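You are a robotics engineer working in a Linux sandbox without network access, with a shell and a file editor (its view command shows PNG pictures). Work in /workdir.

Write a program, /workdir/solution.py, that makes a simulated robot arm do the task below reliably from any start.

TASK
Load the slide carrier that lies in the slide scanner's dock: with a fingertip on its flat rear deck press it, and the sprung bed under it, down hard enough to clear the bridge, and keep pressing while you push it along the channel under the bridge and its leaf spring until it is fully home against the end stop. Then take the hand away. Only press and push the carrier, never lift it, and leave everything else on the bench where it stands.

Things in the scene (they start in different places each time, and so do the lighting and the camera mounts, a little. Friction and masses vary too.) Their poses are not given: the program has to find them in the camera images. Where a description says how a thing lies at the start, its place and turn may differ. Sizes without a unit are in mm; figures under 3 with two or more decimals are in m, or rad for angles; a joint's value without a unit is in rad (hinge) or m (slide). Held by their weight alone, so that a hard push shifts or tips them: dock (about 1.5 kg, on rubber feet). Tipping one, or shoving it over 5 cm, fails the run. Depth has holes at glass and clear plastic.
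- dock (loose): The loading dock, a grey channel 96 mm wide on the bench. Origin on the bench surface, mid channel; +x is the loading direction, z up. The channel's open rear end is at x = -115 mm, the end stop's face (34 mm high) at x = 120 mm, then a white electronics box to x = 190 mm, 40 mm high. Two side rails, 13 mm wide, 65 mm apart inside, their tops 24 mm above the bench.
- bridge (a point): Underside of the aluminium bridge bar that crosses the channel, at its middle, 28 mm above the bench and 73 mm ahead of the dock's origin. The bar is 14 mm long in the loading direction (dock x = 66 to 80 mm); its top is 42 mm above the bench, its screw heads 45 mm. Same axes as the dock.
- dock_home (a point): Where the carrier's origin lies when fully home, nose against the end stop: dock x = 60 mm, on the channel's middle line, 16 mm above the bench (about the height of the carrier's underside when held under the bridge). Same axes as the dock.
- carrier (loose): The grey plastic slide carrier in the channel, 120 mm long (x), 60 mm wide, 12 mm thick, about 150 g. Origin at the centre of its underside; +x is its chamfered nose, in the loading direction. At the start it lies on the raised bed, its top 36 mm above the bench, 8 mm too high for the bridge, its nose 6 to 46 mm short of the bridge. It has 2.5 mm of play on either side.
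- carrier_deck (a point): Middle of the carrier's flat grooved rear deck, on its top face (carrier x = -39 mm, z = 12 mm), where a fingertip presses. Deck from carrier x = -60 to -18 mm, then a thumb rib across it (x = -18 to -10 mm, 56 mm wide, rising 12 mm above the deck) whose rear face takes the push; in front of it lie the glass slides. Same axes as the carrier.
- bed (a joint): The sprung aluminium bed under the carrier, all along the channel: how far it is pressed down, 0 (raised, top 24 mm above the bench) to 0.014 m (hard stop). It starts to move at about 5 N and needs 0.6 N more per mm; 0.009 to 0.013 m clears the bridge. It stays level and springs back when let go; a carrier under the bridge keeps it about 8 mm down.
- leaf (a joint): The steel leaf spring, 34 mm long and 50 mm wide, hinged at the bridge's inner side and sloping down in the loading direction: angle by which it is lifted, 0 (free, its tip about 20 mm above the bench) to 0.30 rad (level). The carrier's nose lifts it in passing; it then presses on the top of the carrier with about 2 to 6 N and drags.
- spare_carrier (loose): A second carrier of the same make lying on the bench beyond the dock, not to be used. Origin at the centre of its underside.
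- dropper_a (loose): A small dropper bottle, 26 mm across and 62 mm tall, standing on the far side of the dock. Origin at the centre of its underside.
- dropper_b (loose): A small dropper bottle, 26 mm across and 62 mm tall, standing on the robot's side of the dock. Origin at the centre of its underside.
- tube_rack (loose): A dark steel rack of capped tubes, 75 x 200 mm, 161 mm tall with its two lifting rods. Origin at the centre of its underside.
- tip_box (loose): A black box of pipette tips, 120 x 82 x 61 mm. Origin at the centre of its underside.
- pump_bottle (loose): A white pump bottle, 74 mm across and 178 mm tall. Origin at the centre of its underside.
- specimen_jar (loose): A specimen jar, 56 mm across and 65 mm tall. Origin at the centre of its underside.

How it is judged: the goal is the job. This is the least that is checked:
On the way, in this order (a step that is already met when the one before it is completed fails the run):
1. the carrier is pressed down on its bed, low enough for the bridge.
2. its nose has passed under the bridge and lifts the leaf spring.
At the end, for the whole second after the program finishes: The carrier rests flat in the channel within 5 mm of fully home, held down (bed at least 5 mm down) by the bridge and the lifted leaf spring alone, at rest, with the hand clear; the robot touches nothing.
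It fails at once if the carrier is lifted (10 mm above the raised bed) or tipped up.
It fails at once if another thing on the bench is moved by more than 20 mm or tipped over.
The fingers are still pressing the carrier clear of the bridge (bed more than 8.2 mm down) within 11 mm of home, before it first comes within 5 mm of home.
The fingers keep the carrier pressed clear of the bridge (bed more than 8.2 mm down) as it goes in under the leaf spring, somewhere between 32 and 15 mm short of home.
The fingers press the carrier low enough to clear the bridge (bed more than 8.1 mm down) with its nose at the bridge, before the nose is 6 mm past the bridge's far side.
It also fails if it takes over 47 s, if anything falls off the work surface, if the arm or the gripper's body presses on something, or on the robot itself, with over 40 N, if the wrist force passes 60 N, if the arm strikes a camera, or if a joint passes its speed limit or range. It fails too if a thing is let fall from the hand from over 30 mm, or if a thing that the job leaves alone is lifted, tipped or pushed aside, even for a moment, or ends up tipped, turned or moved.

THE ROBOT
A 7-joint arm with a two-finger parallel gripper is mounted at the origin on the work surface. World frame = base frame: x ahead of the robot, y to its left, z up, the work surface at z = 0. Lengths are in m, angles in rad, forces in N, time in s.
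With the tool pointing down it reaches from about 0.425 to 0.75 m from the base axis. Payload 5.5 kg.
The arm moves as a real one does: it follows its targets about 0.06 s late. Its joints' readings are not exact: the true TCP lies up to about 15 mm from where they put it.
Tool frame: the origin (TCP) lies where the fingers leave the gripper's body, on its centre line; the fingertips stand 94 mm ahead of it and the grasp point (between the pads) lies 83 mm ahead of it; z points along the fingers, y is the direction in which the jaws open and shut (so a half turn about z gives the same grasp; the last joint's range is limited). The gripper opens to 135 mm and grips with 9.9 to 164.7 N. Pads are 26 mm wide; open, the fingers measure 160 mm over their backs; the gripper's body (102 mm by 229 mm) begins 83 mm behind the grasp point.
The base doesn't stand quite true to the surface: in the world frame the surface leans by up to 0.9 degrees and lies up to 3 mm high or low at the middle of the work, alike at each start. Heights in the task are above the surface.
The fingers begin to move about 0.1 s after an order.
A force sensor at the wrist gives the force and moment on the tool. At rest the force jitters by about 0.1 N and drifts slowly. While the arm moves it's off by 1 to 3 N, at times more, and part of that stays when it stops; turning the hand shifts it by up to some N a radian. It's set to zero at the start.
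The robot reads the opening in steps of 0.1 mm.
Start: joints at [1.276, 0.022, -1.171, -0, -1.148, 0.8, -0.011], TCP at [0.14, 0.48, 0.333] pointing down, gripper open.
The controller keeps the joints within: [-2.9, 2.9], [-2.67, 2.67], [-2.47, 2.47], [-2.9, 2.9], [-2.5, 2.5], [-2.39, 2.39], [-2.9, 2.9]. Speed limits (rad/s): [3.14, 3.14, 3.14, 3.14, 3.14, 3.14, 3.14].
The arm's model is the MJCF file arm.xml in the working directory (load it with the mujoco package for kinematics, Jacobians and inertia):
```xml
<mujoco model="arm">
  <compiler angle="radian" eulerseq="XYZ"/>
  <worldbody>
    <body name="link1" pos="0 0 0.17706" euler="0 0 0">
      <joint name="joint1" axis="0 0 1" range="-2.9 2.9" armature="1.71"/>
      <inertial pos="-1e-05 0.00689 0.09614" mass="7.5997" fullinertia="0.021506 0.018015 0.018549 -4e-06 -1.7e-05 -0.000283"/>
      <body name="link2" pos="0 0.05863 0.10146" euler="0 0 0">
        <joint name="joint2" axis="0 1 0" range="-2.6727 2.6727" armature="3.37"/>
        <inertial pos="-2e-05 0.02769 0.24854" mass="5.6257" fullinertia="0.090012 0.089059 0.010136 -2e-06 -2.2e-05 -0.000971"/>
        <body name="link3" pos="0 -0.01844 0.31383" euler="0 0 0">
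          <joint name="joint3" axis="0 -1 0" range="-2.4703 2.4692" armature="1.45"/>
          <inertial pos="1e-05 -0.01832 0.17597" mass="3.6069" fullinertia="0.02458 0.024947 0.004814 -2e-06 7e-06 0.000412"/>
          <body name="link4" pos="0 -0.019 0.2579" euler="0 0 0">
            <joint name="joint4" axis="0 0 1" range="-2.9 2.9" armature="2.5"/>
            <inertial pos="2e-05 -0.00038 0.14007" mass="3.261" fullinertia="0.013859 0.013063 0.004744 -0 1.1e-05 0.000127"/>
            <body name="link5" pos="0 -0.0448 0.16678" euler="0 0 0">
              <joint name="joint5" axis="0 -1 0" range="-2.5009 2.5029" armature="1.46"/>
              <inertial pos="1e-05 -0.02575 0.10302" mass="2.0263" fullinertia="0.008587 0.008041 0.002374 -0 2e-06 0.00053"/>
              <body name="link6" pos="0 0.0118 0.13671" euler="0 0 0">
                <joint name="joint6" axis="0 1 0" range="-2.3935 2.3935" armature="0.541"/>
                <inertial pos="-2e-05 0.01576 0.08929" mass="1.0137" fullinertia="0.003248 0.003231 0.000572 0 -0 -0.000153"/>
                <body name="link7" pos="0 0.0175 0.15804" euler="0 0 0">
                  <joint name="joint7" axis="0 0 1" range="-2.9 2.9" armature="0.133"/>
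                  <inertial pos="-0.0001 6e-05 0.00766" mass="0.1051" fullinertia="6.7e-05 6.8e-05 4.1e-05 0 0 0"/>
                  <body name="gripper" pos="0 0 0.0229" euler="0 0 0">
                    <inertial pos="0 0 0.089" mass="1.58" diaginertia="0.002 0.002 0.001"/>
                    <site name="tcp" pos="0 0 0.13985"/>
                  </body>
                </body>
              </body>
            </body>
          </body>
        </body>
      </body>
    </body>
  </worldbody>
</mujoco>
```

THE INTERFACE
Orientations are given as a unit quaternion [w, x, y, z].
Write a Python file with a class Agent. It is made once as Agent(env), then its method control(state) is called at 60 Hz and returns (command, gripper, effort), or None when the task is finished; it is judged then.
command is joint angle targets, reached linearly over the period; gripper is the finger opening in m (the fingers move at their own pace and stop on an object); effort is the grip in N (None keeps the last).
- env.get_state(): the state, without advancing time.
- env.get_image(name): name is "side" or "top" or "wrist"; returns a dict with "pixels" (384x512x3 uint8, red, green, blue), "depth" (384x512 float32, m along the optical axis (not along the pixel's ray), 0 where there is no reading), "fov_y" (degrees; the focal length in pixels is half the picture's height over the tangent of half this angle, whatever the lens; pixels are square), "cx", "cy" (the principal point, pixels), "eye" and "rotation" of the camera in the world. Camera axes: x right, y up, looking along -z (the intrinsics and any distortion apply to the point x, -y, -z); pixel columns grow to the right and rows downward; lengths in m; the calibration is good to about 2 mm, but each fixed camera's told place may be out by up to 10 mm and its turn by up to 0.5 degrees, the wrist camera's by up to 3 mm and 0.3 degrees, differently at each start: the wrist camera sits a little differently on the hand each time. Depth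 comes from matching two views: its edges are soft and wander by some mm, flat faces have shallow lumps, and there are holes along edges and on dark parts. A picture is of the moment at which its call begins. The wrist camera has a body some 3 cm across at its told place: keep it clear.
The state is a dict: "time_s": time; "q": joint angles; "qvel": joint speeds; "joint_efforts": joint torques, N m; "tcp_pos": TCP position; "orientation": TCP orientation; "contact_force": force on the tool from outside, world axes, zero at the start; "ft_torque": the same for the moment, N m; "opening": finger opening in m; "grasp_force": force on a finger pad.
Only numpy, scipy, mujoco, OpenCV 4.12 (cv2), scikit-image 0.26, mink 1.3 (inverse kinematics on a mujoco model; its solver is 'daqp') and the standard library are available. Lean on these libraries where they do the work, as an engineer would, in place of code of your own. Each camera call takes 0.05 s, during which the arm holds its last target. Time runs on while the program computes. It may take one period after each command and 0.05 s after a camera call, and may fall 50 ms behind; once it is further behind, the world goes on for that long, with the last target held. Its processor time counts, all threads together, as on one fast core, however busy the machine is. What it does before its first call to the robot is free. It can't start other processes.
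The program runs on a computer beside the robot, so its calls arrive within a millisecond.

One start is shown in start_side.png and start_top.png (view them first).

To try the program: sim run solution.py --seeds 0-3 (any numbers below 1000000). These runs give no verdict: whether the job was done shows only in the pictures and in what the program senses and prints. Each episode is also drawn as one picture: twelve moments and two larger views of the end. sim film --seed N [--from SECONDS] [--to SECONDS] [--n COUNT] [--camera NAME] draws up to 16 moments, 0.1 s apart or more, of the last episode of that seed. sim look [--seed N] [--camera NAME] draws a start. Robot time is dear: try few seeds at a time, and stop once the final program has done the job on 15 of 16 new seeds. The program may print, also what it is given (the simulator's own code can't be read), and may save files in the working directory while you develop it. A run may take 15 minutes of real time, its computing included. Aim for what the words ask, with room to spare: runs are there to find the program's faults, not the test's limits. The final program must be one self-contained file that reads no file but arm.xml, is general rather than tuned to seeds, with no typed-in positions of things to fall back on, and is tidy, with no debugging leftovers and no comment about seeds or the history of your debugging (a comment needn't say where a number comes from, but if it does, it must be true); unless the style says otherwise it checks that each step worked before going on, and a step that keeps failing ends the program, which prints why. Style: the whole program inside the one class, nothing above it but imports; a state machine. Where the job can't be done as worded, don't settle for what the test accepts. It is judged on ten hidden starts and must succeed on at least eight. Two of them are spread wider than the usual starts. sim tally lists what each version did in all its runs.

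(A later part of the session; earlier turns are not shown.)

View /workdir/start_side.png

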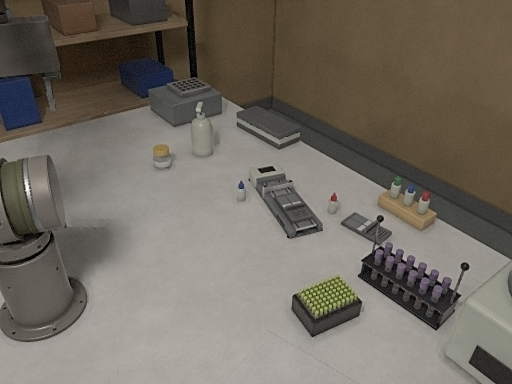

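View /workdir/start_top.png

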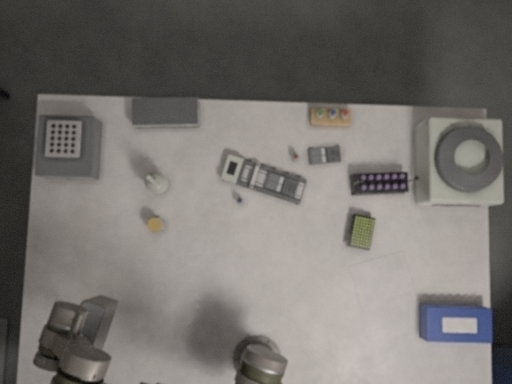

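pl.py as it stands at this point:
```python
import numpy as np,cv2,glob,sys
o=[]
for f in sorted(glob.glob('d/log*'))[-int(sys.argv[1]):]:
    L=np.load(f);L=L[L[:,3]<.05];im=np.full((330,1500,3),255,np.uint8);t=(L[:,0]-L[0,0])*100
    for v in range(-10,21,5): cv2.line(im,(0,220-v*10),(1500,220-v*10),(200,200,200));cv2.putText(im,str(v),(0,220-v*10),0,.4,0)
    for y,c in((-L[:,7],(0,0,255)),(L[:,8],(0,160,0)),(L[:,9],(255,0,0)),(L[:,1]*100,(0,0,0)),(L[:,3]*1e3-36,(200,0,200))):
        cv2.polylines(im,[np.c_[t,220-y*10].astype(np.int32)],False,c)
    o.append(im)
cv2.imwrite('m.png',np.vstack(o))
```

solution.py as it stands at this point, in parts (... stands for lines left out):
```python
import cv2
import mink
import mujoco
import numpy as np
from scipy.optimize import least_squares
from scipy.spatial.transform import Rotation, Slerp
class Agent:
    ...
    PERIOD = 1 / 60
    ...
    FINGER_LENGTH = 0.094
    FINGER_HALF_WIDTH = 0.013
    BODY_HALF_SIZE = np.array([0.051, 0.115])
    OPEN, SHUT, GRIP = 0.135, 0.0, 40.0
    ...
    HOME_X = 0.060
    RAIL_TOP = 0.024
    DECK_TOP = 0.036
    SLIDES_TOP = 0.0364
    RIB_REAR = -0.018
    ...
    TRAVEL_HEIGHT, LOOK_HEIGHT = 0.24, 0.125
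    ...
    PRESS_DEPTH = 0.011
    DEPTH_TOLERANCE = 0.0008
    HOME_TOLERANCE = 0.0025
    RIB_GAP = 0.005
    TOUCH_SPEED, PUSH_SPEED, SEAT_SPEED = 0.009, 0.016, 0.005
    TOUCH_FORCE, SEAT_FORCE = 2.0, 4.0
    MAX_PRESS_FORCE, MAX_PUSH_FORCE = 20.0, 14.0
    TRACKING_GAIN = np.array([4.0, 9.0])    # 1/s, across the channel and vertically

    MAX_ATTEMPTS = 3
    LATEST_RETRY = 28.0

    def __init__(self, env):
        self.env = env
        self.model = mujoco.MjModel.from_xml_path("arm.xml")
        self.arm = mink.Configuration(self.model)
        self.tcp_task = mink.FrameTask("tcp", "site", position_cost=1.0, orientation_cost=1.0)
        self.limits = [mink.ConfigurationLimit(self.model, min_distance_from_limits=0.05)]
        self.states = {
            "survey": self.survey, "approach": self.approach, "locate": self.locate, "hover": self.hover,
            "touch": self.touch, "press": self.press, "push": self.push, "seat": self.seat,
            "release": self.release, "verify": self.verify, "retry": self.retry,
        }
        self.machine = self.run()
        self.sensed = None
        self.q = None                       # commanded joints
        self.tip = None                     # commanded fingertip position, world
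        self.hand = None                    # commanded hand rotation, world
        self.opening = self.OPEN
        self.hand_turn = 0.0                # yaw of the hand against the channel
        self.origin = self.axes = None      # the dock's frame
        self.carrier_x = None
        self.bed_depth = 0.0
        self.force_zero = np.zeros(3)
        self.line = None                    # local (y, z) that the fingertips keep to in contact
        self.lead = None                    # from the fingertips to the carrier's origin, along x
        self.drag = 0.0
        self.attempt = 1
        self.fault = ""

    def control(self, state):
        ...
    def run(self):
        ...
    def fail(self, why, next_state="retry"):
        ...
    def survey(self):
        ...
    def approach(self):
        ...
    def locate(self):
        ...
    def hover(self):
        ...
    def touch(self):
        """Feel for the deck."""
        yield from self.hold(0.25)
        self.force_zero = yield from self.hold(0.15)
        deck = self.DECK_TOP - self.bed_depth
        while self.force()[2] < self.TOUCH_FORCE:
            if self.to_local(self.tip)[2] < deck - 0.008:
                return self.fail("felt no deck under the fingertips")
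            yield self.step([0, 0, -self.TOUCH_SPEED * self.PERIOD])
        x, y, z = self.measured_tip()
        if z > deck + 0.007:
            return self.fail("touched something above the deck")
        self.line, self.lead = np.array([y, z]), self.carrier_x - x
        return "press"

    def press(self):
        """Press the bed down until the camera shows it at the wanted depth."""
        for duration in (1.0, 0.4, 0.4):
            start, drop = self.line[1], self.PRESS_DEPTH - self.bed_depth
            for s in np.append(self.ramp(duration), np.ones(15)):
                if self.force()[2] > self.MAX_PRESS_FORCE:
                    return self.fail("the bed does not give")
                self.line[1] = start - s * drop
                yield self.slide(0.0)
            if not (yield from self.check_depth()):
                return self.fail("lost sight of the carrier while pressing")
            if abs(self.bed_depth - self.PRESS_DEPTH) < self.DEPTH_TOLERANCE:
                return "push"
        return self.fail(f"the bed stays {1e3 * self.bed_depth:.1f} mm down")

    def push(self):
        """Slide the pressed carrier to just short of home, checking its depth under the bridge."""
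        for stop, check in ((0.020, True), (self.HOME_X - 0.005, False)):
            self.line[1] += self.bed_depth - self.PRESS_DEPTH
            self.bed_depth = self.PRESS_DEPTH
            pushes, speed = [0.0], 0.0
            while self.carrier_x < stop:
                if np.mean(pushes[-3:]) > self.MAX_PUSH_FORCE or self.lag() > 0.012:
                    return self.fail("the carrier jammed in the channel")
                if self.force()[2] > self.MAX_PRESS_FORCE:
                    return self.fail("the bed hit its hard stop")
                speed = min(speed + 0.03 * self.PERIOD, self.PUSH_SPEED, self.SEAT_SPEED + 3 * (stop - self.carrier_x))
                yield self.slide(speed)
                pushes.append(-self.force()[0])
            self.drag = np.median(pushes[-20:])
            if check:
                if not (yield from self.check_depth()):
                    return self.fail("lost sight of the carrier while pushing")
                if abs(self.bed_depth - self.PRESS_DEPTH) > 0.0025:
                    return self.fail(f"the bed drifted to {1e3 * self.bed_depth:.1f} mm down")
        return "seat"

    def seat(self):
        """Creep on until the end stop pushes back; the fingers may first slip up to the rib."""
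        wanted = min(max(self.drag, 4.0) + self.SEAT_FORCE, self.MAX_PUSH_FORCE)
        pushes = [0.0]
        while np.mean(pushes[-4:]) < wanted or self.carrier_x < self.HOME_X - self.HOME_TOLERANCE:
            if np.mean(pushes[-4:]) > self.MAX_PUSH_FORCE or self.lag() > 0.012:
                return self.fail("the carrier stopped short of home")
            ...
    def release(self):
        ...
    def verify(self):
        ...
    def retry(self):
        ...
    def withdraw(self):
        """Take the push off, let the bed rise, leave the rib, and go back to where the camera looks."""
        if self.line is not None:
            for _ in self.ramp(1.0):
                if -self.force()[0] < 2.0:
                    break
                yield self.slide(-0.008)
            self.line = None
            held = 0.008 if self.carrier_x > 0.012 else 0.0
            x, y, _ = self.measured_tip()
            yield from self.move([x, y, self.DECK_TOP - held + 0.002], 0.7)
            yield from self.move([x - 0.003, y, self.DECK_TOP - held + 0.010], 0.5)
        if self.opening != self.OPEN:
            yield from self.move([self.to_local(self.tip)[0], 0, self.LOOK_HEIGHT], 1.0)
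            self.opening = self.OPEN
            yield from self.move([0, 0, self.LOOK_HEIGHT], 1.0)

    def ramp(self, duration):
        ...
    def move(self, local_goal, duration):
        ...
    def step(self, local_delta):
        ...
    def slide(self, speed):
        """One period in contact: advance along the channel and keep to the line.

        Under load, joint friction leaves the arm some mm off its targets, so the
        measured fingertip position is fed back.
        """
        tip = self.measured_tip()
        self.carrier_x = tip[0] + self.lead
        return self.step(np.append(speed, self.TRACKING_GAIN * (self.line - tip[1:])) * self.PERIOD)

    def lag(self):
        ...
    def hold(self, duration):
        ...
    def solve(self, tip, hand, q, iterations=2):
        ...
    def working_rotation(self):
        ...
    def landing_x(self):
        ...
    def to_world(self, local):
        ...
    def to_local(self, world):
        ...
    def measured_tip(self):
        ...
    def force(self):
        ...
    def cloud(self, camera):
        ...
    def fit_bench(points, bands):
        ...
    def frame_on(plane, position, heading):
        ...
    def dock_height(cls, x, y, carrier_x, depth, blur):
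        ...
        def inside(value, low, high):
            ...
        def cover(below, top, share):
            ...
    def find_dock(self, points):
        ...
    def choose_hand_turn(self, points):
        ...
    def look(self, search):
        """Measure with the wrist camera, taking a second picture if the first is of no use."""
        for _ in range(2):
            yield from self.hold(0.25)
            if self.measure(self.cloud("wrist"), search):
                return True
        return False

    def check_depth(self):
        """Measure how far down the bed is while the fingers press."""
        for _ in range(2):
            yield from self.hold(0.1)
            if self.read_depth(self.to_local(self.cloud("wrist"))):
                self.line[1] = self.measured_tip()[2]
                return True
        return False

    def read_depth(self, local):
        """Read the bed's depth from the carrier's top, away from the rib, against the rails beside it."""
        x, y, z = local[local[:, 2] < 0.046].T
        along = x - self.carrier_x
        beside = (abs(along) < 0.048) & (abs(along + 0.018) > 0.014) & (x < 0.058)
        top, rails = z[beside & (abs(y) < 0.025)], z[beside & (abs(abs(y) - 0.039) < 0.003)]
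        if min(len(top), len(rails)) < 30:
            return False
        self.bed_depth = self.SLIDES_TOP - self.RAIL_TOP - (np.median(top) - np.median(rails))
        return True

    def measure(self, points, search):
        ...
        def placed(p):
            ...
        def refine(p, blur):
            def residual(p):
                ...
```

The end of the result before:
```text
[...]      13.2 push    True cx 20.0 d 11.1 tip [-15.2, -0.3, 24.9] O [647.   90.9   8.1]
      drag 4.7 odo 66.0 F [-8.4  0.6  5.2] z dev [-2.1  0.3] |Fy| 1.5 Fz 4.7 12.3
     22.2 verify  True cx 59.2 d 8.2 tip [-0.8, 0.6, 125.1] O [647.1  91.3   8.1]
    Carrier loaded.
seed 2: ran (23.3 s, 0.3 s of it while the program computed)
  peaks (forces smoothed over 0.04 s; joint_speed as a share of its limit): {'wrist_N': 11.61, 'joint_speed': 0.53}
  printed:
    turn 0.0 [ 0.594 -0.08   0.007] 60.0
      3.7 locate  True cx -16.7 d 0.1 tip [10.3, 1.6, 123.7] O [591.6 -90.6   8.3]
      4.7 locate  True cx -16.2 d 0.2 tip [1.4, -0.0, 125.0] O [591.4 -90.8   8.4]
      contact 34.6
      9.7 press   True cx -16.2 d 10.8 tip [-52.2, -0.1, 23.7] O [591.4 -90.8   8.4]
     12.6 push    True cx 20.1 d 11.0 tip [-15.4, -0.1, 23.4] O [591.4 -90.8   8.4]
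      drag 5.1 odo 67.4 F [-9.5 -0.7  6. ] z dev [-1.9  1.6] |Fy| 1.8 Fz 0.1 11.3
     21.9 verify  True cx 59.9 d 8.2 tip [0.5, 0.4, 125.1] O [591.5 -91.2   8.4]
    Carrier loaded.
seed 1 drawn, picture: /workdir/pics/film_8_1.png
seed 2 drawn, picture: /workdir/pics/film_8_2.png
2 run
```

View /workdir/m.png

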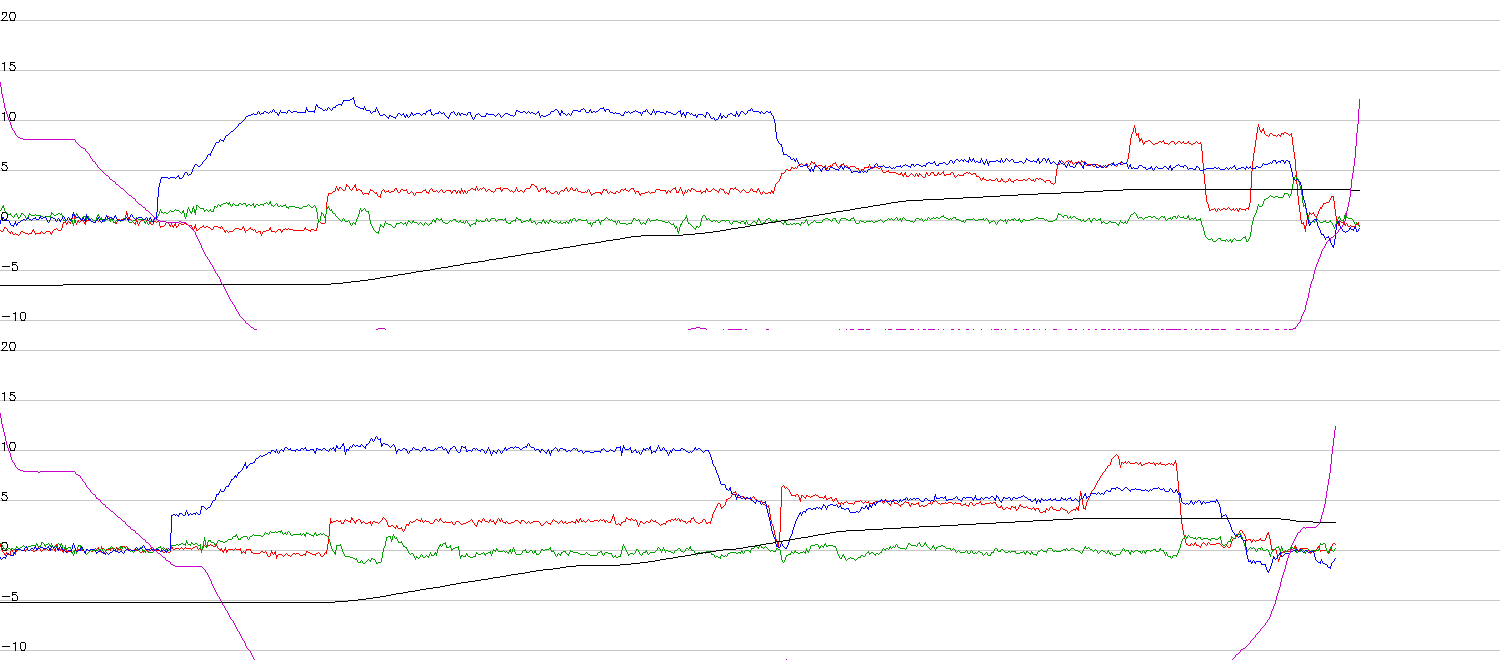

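```bash
cd /workdir; python -c "
import numpy as np,glob
np.set_printoptions(precision=2,suppress=True,linewidth=200)
fs=sorted(glob.glob('d/log*'))
for f,a,b in((fs[-2],9.6,10.8),(fs[-1],13.6,15),(fs[-2],17.6,20.4)):
  L=np.load(f);L[:,1:7]*=1e3;L[:,4:7]-=L[:,1:4];print(f);print(L[(L[:,0]>a)&(L[:,0]<b)][::(2 if a<17 else 5),:10])
"
```

```text
d/log006.npy
[[  9.61 -64.14  -0.29  24.77  -0.29   0.64  -0.57   1.05   1.36  10.86]
 [  9.69 -64.11  -0.28  24.76  -0.28   0.65  -0.53   1.02   1.2   10.75]
 [  9.72 -64.12  -0.3   24.74  -0.2    0.69  -0.49   0.72   1.32  10.74]
 [  9.76 -64.12  -0.31  24.75  -0.09   0.71  -0.47   1.01   1.51  10.83]
 [  9.79 -64.13  -0.3   24.74   0.06   0.71  -0.43   0.91   1.29  10.82]
 [  9.82 -64.13  -0.27  24.73   0.24   0.69  -0.39   1.04   1.48  10.77]
 [  9.86 -64.15  -0.27  24.7    0.46   0.71  -0.33   0.    -0.21  11.28]
 [  9.89 -64.17  -0.29  24.45   0.73   0.73   0.02   0.4    0.75  11.18]
 [  9.93 -64.16  -0.25  24.23   1.     0.71   0.41   0.25   0.17  11.05]
 [  9.96 -64.06  -0.32  24.06   1.2    0.79   0.8   -2.67   1.36  11.22]
 [  9.99 -63.91  -0.4   23.94   1.39   0.9    1.17  -2.67   1.09  11.  ]
 [ 10.03 -63.75  -0.44  23.78   1.61   0.96   1.63  -2.93   0.59  11.25]
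 [ 10.06 -63.47  -0.49  23.65   1.73   1.05   2.11  -3.     0.16  11.5 ]
 [ 10.09 -63.15  -0.53  23.51   1.86   1.14   2.65  -3.15  -0.19  11.47]
 [ 10.12 -62.84  -0.55  23.33   2.03   1.21   3.26  -3.08  -0.18  11.93]
 [ 10.16 -62.43  -0.62  23.17   2.12   1.33   3.92  -3.38  -0.03  11.91]
 [ 10.19 -61.97  -0.61  22.92   2.2    1.37   4.73  -2.97  -0.53  12.06]
 [ 10.22 -61.52  -0.62  22.74   2.28   1.44   5.53  -3.54  -0.44  11.44]
 [ 10.26 -61.04  -0.66  22.82   2.33   1.54   6.08  -3.08   0.31  11.29]
 [ 10.29 -60.63  -0.89  23.19   2.45   1.86   6.22  -2.93   0.83  11.19]
 [ 10.32 -60.27  -1.14  23.7    2.62   2.22   6.09  -2.65   1.13  11.37]
 [ 10.36 -59.85  -1.4   24.23   2.74   2.63   5.8   -2.51   0.8   10.96]
 [ 10.39 -59.42  -1.41  24.63   2.84   2.8    5.48  -2.98  -0.44  10.63]
 [ 10.43 -58.78  -1.25  24.91   2.73   2.79   5.2   -2.64  -1.11  10.89]
 [ 10.46 -58.12  -0.98  25.12   2.61   2.63   4.92  -2.38  -1.37  10.71]
 [ 10.49 -57.51  -0.81  25.11   2.53   2.55   4.86  -2.82  -0.58  10.43]
 [ 10.53 -57.08  -0.72  25.08   2.63   2.54   4.81  -2.79  -0.18  10.47]
 [ 10.56 -56.57  -0.68  24.94   2.66   2.56   4.91  -2.94  -0.42  10.13]
 [ 10.59 -56.01  -0.59  24.83   2.63   2.53   5.01  -2.84  -0.6   10.34]
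 [ 10.62 -55.46  -0.55  24.77   2.62   2.54   5.08  -3.13  -0.69  10.12]
 [ 10.66 -54.91  -0.48  24.74   2.6    2.51   5.14  -2.74  -0.39  10.68]
 [ 10.69 -54.35  -0.4   24.73   2.57   2.46   5.18  -3.07  -0.25  10.43]
 [ 10.72 -53.84  -0.38  24.8    2.6    2.46   5.12  -2.98  -0.2   10.23]
 [ 10.76 -53.29  -0.34  24.83   2.58   2.44   5.1   -2.67  -0.09  10.29]
 [ 10.79 -52.71  -0.3   24.81   2.53   2.42   5.12  -2.81  -0.36  10.71]]
d/log008.npy
[[13.62 -4.26  0.02 23.43  1.17  0.26  4.   -2.87 -0.36 10.25]
 [13.65 -3.71  0.03 23.44  1.15  0.23  3.99 -2.68 -0.29 10.14]
 [13.68 -3.11  0.04 23.46  1.09  0.22  3.96 -2.75 -0.23  9.93]
 [13.72 -2.61 -0.02 23.48  1.12  0.27  3.95 -2.94 -0.39  9.95]
 [13.75 -2.04  0.01 23.43  1.09  0.24  4.   -2.75 -0.15  9.92]
 [13.78 -1.52  0.03 23.41  1.1   0.21  4.02 -3.1  -0.48  9.18]
 [13.82 -1.04  0.07 23.37  1.15  0.17  4.07 -4.05 -0.78  8.2 ]
 [13.85 -0.56  0.16 23.26  1.21  0.05  4.23 -4.7  -0.78  7.32]
 [13.88 -0.1   0.25 23.16  1.28 -0.07  4.4  -4.13 -0.46  6.52]
 [13.92  0.15  0.28 23.09  1.56 -0.14  4.57 -4.54 -0.52  6.44]
 [13.95  0.31  0.3  23.08  1.93 -0.21  4.69 -5.2  -0.31  5.93]
 [13.98  0.58  0.31 23.12  2.19 -0.26  4.74 -5.3  -0.3   5.69]
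 [14.02  0.96  0.32 23.15  2.35 -0.32  4.8  -5.84 -0.27  5.59]
 [14.05  1.46  0.35 23.23  2.39 -0.4   4.79 -5.28 -0.29  5.53]
 [14.08  1.96  0.41 23.24  2.42 -0.52  4.84 -5.36 -0.02  5.1 ]
 [14.12  2.5   0.37 23.29  2.41 -0.54  4.84 -5.19 -0.02  5.01]
 [14.15  3.05  0.41 23.33  2.39 -0.63  4.84 -5.13 -0.06  5.14]
 [14.18  3.54  0.33 23.38  2.44 -0.61  4.82 -5.12  0.13  4.98]
 [14.22  4.1   0.34 23.33  2.41 -0.66  4.89 -5.05  0.32  4.69]
 [14.25  4.65  0.33 23.36  2.4  -0.7   4.88 -4.89  0.14  4.81]
 [14.28  5.2   0.23 23.42  2.38 -0.64  4.84 -4.94  0.24  4.58]
 [14.32  5.75  0.25 23.4   2.36 -0.7   4.86 -4.43  0.3   4.83]
 [14.35  6.34  0.2  23.46  2.31 -0.69  4.81 -4.46  0.07  3.57]
 [14.38  6.97  0.22 23.73  2.21 -0.73  4.47 -2.78 -0.09  2.07]
 [14.42  7.64  0.21 24.1   2.07 -0.75  3.94 -1.21 -0.11  0.95]
 [14.45  8.43  0.1  24.51  1.81 -0.66  3.24 -0.27  0.08  0.21]
 [14.48  8.96 -0.03 24.78  1.81 -0.54  2.57 -6.25 -0.88  0.72]
 [14.52  9.46 -0.03 24.96  1.85 -0.54  1.94 -6.16 -0.98  0.14]
 [14.55  9.98 -0.07 24.97  1.86 -0.49  1.47 -6.06 -0.41  0.61]
 [14.58 10.52 -0.09 24.75  1.86 -0.47  1.28 -5.5  -0.16  1.49]
 [14.62 11.05 -0.11 24.47  1.86 -0.43  1.23 -5.36 -0.06  2.7 ]
 [14.65 11.59 -0.09 24.15  1.85 -0.44  1.3  -5.43 -0.31  3.32]
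 [14.68 12.15 -0.09 23.93  1.82 -0.43  1.36 -5.43 -0.25  3.43]
 [14.72 12.7  -0.13 23.73  1.81 -0.38  1.46 -5.16 -0.3   3.71]
 [14.75 13.3  -0.13 23.56  1.75 -0.37  1.58 -5.38 -0.26  4.18]
 [14.78 13.87 -0.19 23.49  1.71 -0.29  1.63 -5.37  0.46  4.03]
 [14.82 14.48 -0.3  23.51  1.63 -0.15  1.59 -5.51  0.5   4.08]
 [14.85 15.03 -0.31 23.46  1.61 -0.1   1.63 -5.31  0.43  4.13]
 [14.88 15.64 -0.36 23.44  1.54 -0.01  1.65 -5.26  0.49  4.1 ]
 [14.92 16.24 -0.41 23.47  1.43  0.1   1.61 -5.4   0.65  4.31]
 [14.95 16.83 -0.52 23.47  1.27  0.27  1.6  -5.19  0.43  4.48]
 [14.98 17.4  -0.51 23.46  1.08  0.32  1.61 -5.22  0.46  4.56]]
d/log006.npy
[[17.61 28.51 -0.24 24.99  0.42  2.63  5.52 -5.35  0.13  5.58]
 [17.69 28.89 -0.26 25.02  0.46  2.66  5.48 -5.39 -0.4   5.22]
 [17.77 29.37 -0.27 25.03  0.41  2.7   5.45 -5.54 -0.14  5.55]
 [17.86 29.76 -0.29 25.01  0.43  2.75  5.47 -5.62 -0.52  5.66]
 [17.94 30.18 -0.21 24.98  0.42  2.68  5.5  -5.65 -0.34  5.76]
 [18.02 30.29 -0.24 25.02  0.73  2.72  5.45 -9.43  0.73  5.13]
 [18.11 30.47 -0.27 25.02 -0.12  2.77  5.43 -7.57  0.02  5.27]
 [18.19 30.47 -0.26 24.99 -0.78  2.79  5.43 -7.79  0.3   5.37]
 [18.27 30.44 -0.22 24.99 -1.42  2.76  5.43 -7.9   0.15  5.16]
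 [18.36 30.39 -0.3  25.04 -2.04  2.87  5.37 -7.54  0.19  5.08]
 [18.44 30.46 -0.27 25.02 -2.78  2.86  5.36 -7.62  0.14  5.47]
 [18.52 30.49 -0.27 25.01 -3.47  2.89  5.36 -7.64  0.15  5.41]
 [18.61 30.48 -0.28 24.99 -4.12  2.92  5.36 -7.65  0.03  5.  ]
 [18.69 30.47 -0.27 25.   -4.78  2.93  5.33 -7.47 -0.31  4.92]
 [18.77 30.37 -0.21 24.98 -4.93  2.87  5.34 -0.95 -1.96  5.18]
 [18.86 30.34 -0.21 25.02 -4.66  2.73  5.3  -1.13 -1.9   5.28]
 [18.94 30.39 -0.22 24.99 -4.1   2.38  5.28 -1.09 -1.98  5.21]
 [19.02 30.34 -0.2  24.99 -3.09  1.8   5.22 -0.95 -1.85  5.45]
 [19.11 30.34 -0.21 24.99 -2.    1.16  5.14 -1.06 -1.71  5.24]
 [19.19 30.39 -0.24 25.   -1.05  0.6   5.07 -4.44 -0.75  5.17]
 [19.27 30.51 -0.26 24.99 -0.46  0.21  5.03 -9.19  1.33  5.28]
 [19.36 30.78 -0.36 25.01 -0.43  0.14  5.   -8.37  2.28  5.65]
 [19.44 30.94 -0.35 25.01 -0.55  0.11  4.99 -8.36  2.32  5.63]
 [19.52 30.96 -0.34 25.   -0.75  0.09  5.46 -8.71  2.61  5.66]
 [19.61 30.91 -0.43 25.1  -1.3   0.18  6.99 -7.13  3.87  4.02]
 [19.69 30.57 -1.58 26.24 -1.87  1.33  8.26  0.37  2.99  3.26]
 [19.77 30.29 -2.37 29.06 -2.41  2.13  7.64 -0.76 -0.27 -0.5 ]
 [19.86 30.37 -1.93 31.96 -2.93  1.68  5.88 -0.79 -0.03 -0.71]
 [19.94 30.46 -1.82 33.71 -3.08  1.58  4.29 -1.72 -0.22 -1.76]
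 [20.02 30.44 -1.67 34.49 -3.05  1.43  4.26 -1.5  -0.8  -2.38]
 [20.11 30.25 -0.64 35.55 -2.86  0.41  6.44  0.21 -0.17 -1.18]
 [20.19 29.99 -0.13 39.75 -2.6  -0.08  8.86  0.63  0.19 -0.99]
 [20.27 29.62 -0.39 48.   -2.23  0.2  10.46  0.63 -0.54 -0.85]
 [20.36 29.16 -0.63 59.4  -1.77  0.47 11.35  0.77  0.07 -0.6 ]]
```

```bash
cd /workdir; python - <<'E'
s=open('solution.py').read()
def between(a,b,new):
    global s
    i=s.index(a);j=s.index(b,i);s=s[:i]+new+s[j:]
def rep(a,b):
    global s
    assert a in s,a;s=s.replace(a,b)
rep("    TRACKING_GAIN = np.array([4.0, 9.0])    # 1/s, across the channel and vertically\n",
"""    PUSH_ACCELERATION = 0.008
    TRACKING_P = np.array([0.0, 0.6])       # across the channel, and vertically
    TRACKING_I = np.array([4.0, 12.0])      # 1/s
""")
rep("        self.lead = None ","        self.off_line = np.zeros(2)\n        self.lead = None ")
rep("        self.line, self.lead = np.array([y, z]), self.carrier_x - x\n","        self.line, self.off_line, self.lead = np.array([y, z]), np.zeros(2), self.carrier_x - x\n")
rep("""        return self.step(np.append(speed, self.TRACKING_GAIN * (self.line - tip[1:])) * self.PERIOD)
""","""        error = self.line - tip[1:]
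        correction = self.TRACKING_P * (error - self.off_line) + self.TRACKING_I * error * self.PERIOD
        self.off_line = error
        return self.step(np.append(speed * self.PERIOD, correction))
""")
rep("""            if not (yield from self.check_depth()):
                return self.fail("lost sight of the carrier while pressing")""","""            if not self.check_depth():
                return self.fail("lost sight of the carrier while pressing")""")
between('    def push(self)','    def seat','''    def push(self):
        """Slide the pressed carrier to just short of home, checking its depth under the bridge."""
        end = self.HOME_X - 0.005
        pushes, speed = [0.0], 0.0
        for stop in (0.020, end):
            self.line[1] += self.bed_depth - self.PRESS_DEPTH
            while self.carrier_x < stop:
                if np.mean(pushes[-3:]) > self.MAX_PUSH_FORCE or self.lag() > 0.012:
                    return self.fail("the carrier jammed in the channel")
                if self.force()[2] > self.MAX_PRESS_FORCE:
                    return self.fail("the bed hit its hard stop")
                speed = min(speed + self.PUSH_ACCELERATION * self.PERIOD, self.PUSH_SPEED,
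                            self.SEAT_SPEED + 3 * (end - self.carrier_x))
                yield self.slide(speed)
                pushes.append(-self.force()[0])
            if stop < end:
                if not self.check_depth():
                    return self.fail("lost sight of the carrier while pushing")
                if abs(self.bed_depth - self.PRESS_DEPTH) > 0.003:
                    return self.fail(f"the bed drifted to {1e3 * self.bed_depth:.1f} mm down")
        self.drag = np.median(pushes[-20:])
        return "seat"

''')
between('    def check_depth','    def read_depth','''    def check_depth(self):
        """Measure how far down the bed is while the fingers press, and tie the line to that reading."""
        self.line[1] = self.measured_tip()[2]
        return any(self.read_depth(self.to_local(self.cloud("wrist"))) for _ in range(2))

''')
between('            self.line = None\n            held','        if self.opening != self.OPEN','''            # Drawing back before the press is off would drag the carrier along.
            held = 0.008 if self.carrier_x > 0.010 else 0.0
            start, rise = self.line[1], self.PRESS_DEPTH - held + 0.003
            for s in self.ramp(0.9):
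                self.line[1] = start + s * rise
                yield self.slide(np.clip(0.004 * (self.force()[0] + 1.5), -0.008, 0.0))
            for _ in self.ramp(0.3):
                yield self.slide(-0.010)
            self.line = None
''')
open('solution.py','w').write(s)
E
cat solution.py dbgtail.py > dbg.py; sim run dbg.py --seeds 1-4; python pl.py 4
```

View /workdir/m.png

```text
seed 1: ran (23.71 s, 0.31 s of it while the program computed)
  peaks (forces smoothed over 0.04 s; joint_speed as a share of its limit): {'wrist_N': 11.63, 'joint_speed': 0.31}
  printed:
    turn 0.0 [ 0.633  0.111 -0.004] 124.0
      3.7 locate  True cx -28.4 d -0.0 tip [22.1, -0.0, 113.0] O [647.2  91.3   8.1]
      4.7 locate  True cx -28.4 d -0.1 tip [0.5, -1.0, 126.2] O [647.   90.9   8.1]
      contact 35.9
      9.5 press   True cx -28.5 d 11.0 tip [-64.2, -0.3, 24.8] O [647.   90.9   8.1]
     13.7 push    True cx 20.2 d 11.2 tip [-15.2, -0.2, 24.8] O [647.   90.9   8.1]
      drag 4.8 odo 66.1 F [-9.7  1.4  5.6] z dev [-1.   0.1] |Fy| 1.7 Fz 4.5 11.6
     22.4 verify  True cx 59.3 d 8.2 tip [-0.1, 0.1, 125.1] O [647.1  90.7   8.1]
    Carrier loaded.
seed 2: ran (23.43 s, 0.3 s of it while the program computed)
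  peaks (forces smoothed over 0.04 s; joint_speed as a share of its limit): {'wrist_N': 11.11, 'joint_speed': 0.53}
  printed:
    turn 0.0 [ 0.594 -0.08   0.007] 60.0
      3.7 locate  True cx -16.7 d 0.1 tip [10.3, 1.6, 123.7] O [591.6 -90.6   8.3]
      4.7 locate  True cx -16.2 d 0.2 tip [1.4, -0.0, 125.0] O [591.4 -90.8   8.4]
      contact 34.6
      9.6 press   True cx -16.2 d 10.7 tip [-52.2, -0.1, 23.8] O [591.4 -90.8   8.4]
     13.0 push    True cx 20.1 d 10.9 tip [-15.6, -0.2, 23.5] O [591.4 -90.8   8.4]
      drag 5.0 odo 67.3 F [-9.4 -0.6  6. ] z dev [-1.1  0.9] |Fy| 2.1 Fz 2.3 10.9
     22.1 verify  True cx 58.9 d 8.2 tip [0.4, 0.5, 125.0] O [591.6 -91.2   8.4]
    Carrier loaded.
seed 3: ran (24.13 s, 0.32 s of it while the program computed)
  peaks (forces smoothed over 0.04 s; joint_speed as a share of its limit): {'wrist_N': 11.34, 'joint_speed': 0.39}
  printed:
    turn 0.0 [ 0.561 -0.025  0.007] 96.0
      3.7 locate  True cx -36.3 d 0.0 tip [-8.3, 9.5, 122.9] O [571.8 -15.3   9.5]
      4.7 locate  True cx -36.6 d 0.0 tip [-2.0, -0.1, 126.2] O [571.5 -15.2   9.6]
      contact 32.7
      9.9 press   True cx -36.7 d 10.9 tip [-72.5, -0.2, 21.7] O [571.5 -15.2   9.6]
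     14.5 push    True cx 20.1 d 11.0 tip [-15.4, -0.1, 21.7] O [571.5 -15.2   9.6]
      drag 5.2 odo 64.9 F [-10.3  -0.6   5.8] z dev [-0.6  0.1] |Fy| 1.5 Fz 4.4 11.2
     22.8 verify  True cx 60.0 d 8.1 tip [-0.2, 0.2, 125.1] O [571.4 -15.4   9.5]
    Carrier loaded.
seed 4: ran (22.84 s, 0.31 s of it while the program computed)
  peaks (forces smoothed over 0.04 s; joint_speed as a share of its limit): {'wrist_N': 11.5, 'joint_speed': 0.53}
  printed:
    turn 0.0 [ 0.644 -0.085 -0.014] 60.0
      3.7 locate  True cx -16.0 d 0.2 tip [-5.9, 11.8, 104.0] O [658.5 -85.9   7.5]
      4.7 locate  True cx -16.0 d 0.1 tip [-0.5, -0.7, 125.0] O [658.4 -85.8   7.7]
      contact 36.5
      9.4 press   True cx -16.0 d 10.9 tip [-51.7, 0.0, 25.6] O [658.4 -85.8   7.7]
     12.8 push    True cx 20.3 d 11.0 tip [-15.2, 0.1, 25.5] O [658.4 -85.8   7.7]
      drag 5.0 odo 64.7 F [-9.8 -0.9  6.9] z dev [-1.2  1.1] |Fy| 2.1 Fz 3.2 11.2
     21.5 verify  True cx 59.9 d 8.3 tip [-0.2, 0.1, 125.0] O [658.3 -86.    7.7]
    Carrier loaded.
seed 1 drawn, picture: /workdir/pics/film_12_1.png
seed 2 drawn, picture: /workdir/pics/film_12_2.png
seed 3 drawn, picture: /workdir/pics/film_12_3.png
seed 4 drawn, picture: /workdir/pics/film_12_4.png
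4 run
```

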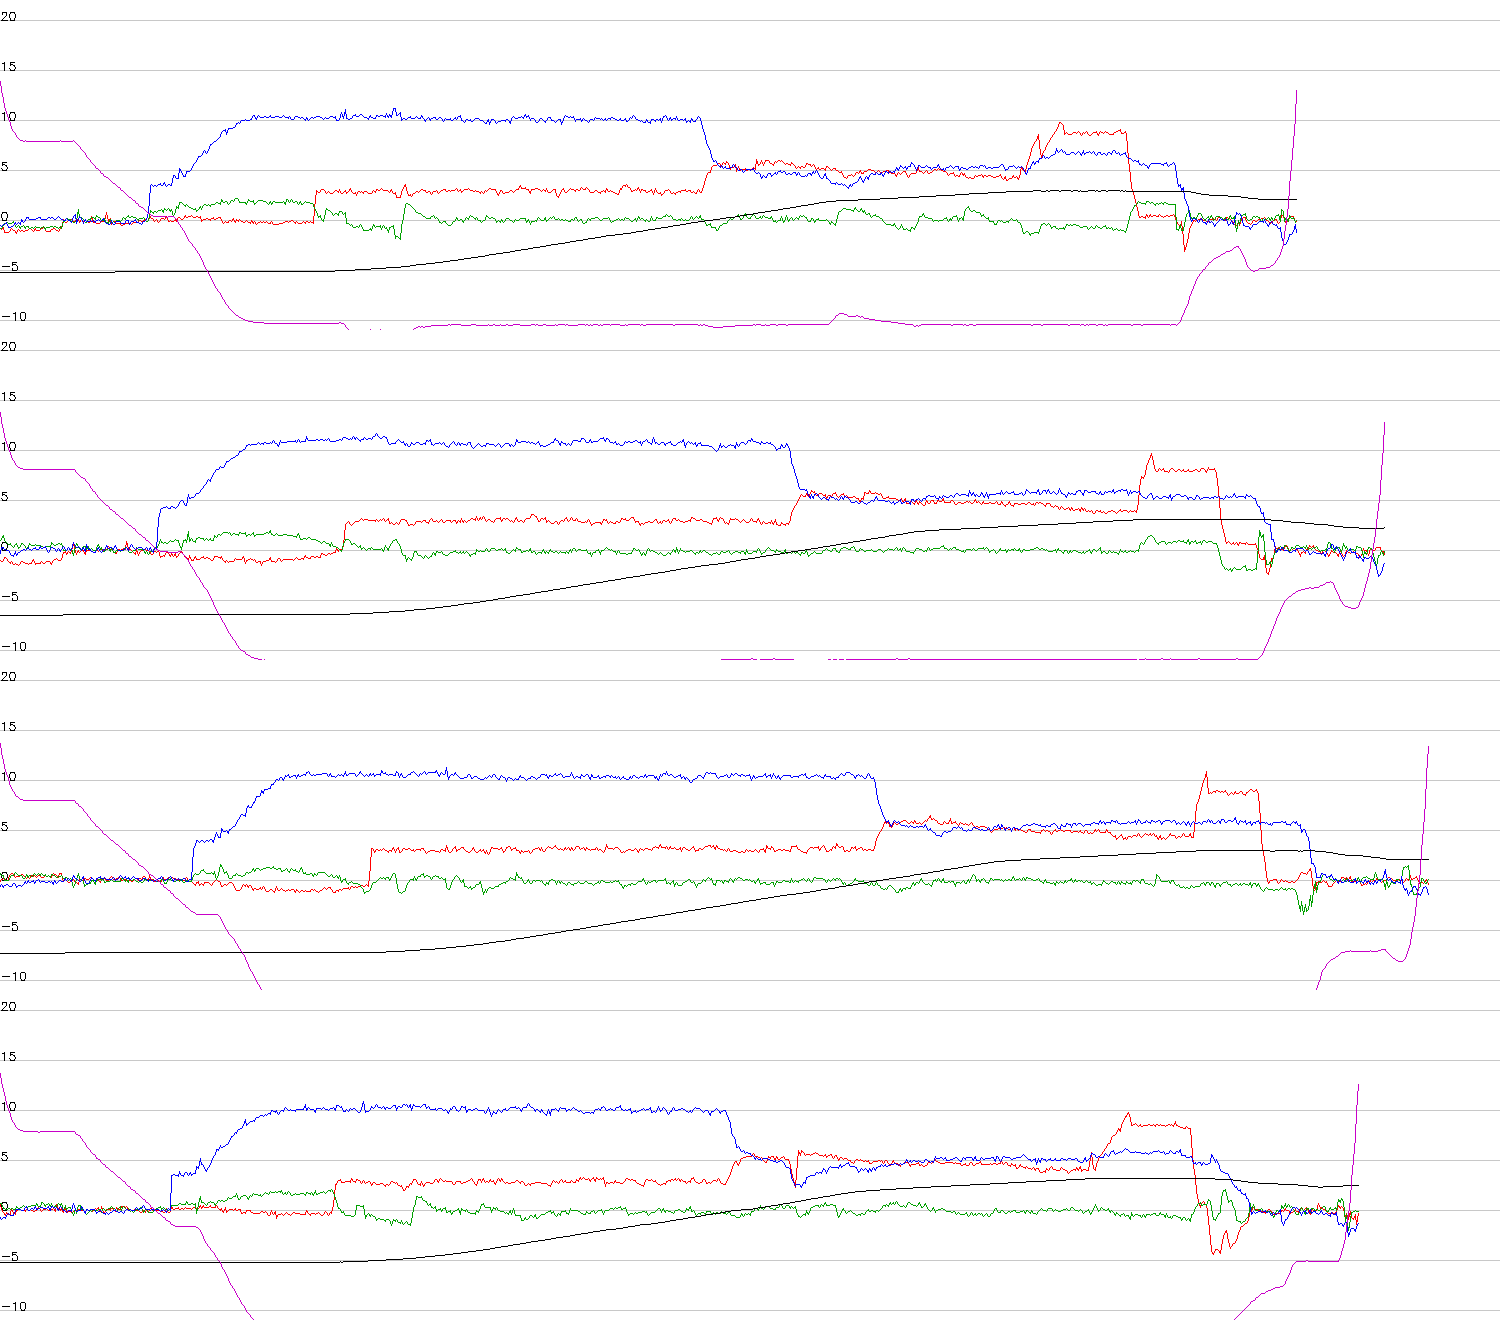

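```bash
cd /workdir; python - <<'E'
s=open('solution.py').read()
a='''            for _ in self.ramp(1.0):
                if -self.force()[0] < 2.0:
                    break
                yield self.slide(-0.008)
'''
assert a in s
s=s.replace(a,'')
s=s.replace("# Drawing back before the press is off would drag the carrier along.","# While rising, only ease the push: drawing back on the deck would drag the carrier along.")
s=s.replace("for s in self.ramp(0.9):\n                self.line[1] = start + s * rise","for s in self.ramp(1.3):\n                self.line[1] = start + s * rise")
s=s.replace('"""Take the push off, let the bed rise, leave the rib, and go back to where the camera looks."""','"""Let the bed rise, leave the rib, and go back to where the camera looks."""')
open('solution.py','w').write(s)
E
cat solution.py dbgtail.py > dbg.py
cp dbg.py inj.py; cat >> inj.py <<'E'
_B2=Agent
class Agent(_B2):
    def choose_hand_turn(s,p):
        r=super().choose_hand_turn(p);s.hand_turn=np.radians(30);return r
    def seat(s):
        if s.attempt==1: return s.fail('injected')
        return (yield from super().seat())
E
sim run inj.py --seeds 5; sim run dbg.py --seeds 2; sim run dbg.py --seeds 13;  python pl.py 3
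```

View /workdir/m.png

```text
seed 5: ran (35.31 s, 0.41 s of it while the program computed)
  peaks (forces smoothed over 0.04 s; joint_speed as a share of its limit): {'wrist_N': 10.8, 'joint_speed': 0.36}
  printed:
    turn 0.5235987755982988 [ 0.648 -0.019  0.003] 76.0
      3.7 locate  True cx -38.4 d 0.0 tip [-3.0, 5.9, 121.5] O [656.6 -18.    7.4]
      4.7 locate  True cx -38.5 d -0.0 tip [-0.9, 1.5, 123.2] O [656.8 -17.9   7.4]
      contact 36.9
      9.4 press   True cx -38.5 d 10.9 tip [-79.1, -0.2, 25.9] O [656.8 -17.9   7.4]
     14.1 push    True cx 20.2 d 11.0 tip [-20.1, -0.0, 25.9] O [656.8 -17.9   7.4]
    Attempt 1: injected.
     20.3 locate  True cx 51.8 d 8.1 tip [-0.3, 0.2, 125.1] O [656.6 -17.9   7.4]
     21.3 locate  True cx 51.7 d 7.9 tip [-0.2, -0.1, 125.4] O [656.7 -17.9   7.4]
      contact 27.8
     26.1 press   True cx 51.7 d 12.1 tip [11.0, 0.0, 24.7] O [656.7 -17.9   7.4]
     26.8 press   True cx 51.6 d 12.1 tip [10.9, 0.0, 24.7] O [656.7 -17.9   7.4]
     27.5 press   True cx 51.8 d 11.5 tip [11.1, -0.5, 25.4] O [656.7 -17.9   7.4]
     27.5 push    True cx 51.8 d 11.4 tip [11.1, -0.5, 25.4] O [656.7 -17.9   7.4]
      drag 1.4 odo 62.5 F [-8.5 -0.6  5.5] z dev [-1.1  2.7] |Fy| 2.6 Fz 0.5 11.0
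     34.0 verify  True cx 59.7 d 8.1 tip [-0.1, 0.1, 125.1] O [656.6 -18.    7.4]
    Carrier loaded.
seed 5 drawn, picture: /workdir/pics/film_13_5.png
1 run
seed 2: ran (23.13 s, 0.3 s of it while the program computed)
  peaks (forces smoothed over 0.04 s; joint_speed as a share of its limit): {'wrist_N': 11.11, 'joint_speed': 0.53}
  printed:
    turn 0.0 [ 0.594 -0.08   0.007] 60.0
      3.7 locate  True cx -16.7 d 0.1 tip [10.3, 1.6, 123.7] O [591.6 -90.6   8.3]
      4.7 locate  True cx -16.2 d 0.2 tip [1.4, -0.0, 125.0] O [591.4 -90.8   8.4]
      contact 34.6
      9.6 press   True cx -16.2 d 10.7 tip [-52.2, -0.1, 23.8] O [591.4 -90.8   8.4]
     13.0 push    True cx 20.1 d 10.9 tip [-15.6, -0.2, 23.5] O [591.4 -90.8   8.4]
      drag 5.0 odo 67.3 F [-9.4 -0.6  6. ] z dev [-1.1  0.9] |Fy| 2.1 Fz 2.3 10.9
     21.8 verify  True cx 59.8 d 8.1 tip [0.4, 0.5, 125.0] O [591.6 -91.1   8.4]
    Carrier loaded.
seed 2 drawn, picture: /workdir/pics/film_14_2.png
1 run
seed 13: ran (24.14 s, 0.31 s of it while the program computed)
  peaks (forces smoothed over 0.04 s; joint_speed as a share of its limit): {'wrist_N': 10.8, 'joint_speed': 0.54}
  printed:
    turn 0.0 [0.583 0.116 0.001] 76.0
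      3.8 locate  True cx -37.5 d 0.1 tip [8.9, -1.9, 117.8] O [579.9 108.8   8.1]
      4.8 locate  True cx -37.7 d -0.0 tip [-1.2, -1.2, 125.1] O [579.7 108.6   8.2]
      contact 34.9
      9.7 press   True cx -37.8 d 10.9 tip [-73.6, -0.1, 23.9] O [579.7 108.6   8.2]
     14.3 push    True cx 20.1 d 10.8 tip [-15.5, 0.1, 23.8] O [579.7 108.6   8.2]
      drag 4.3 odo 64.7 F [-8.6 -0.1  6.1] z dev [-1.1  1. ] |Fy| 1.5 Fz 1.4 10.9
     22.8 verify  True cx 59.7 d 8.3 tip [0.4, 0.5, 125.0] O [580.  108.2   8.2]
    Carrier loaded.
seed 13 drawn, picture: /workdir/pics/film_15_13.png
1 run
```

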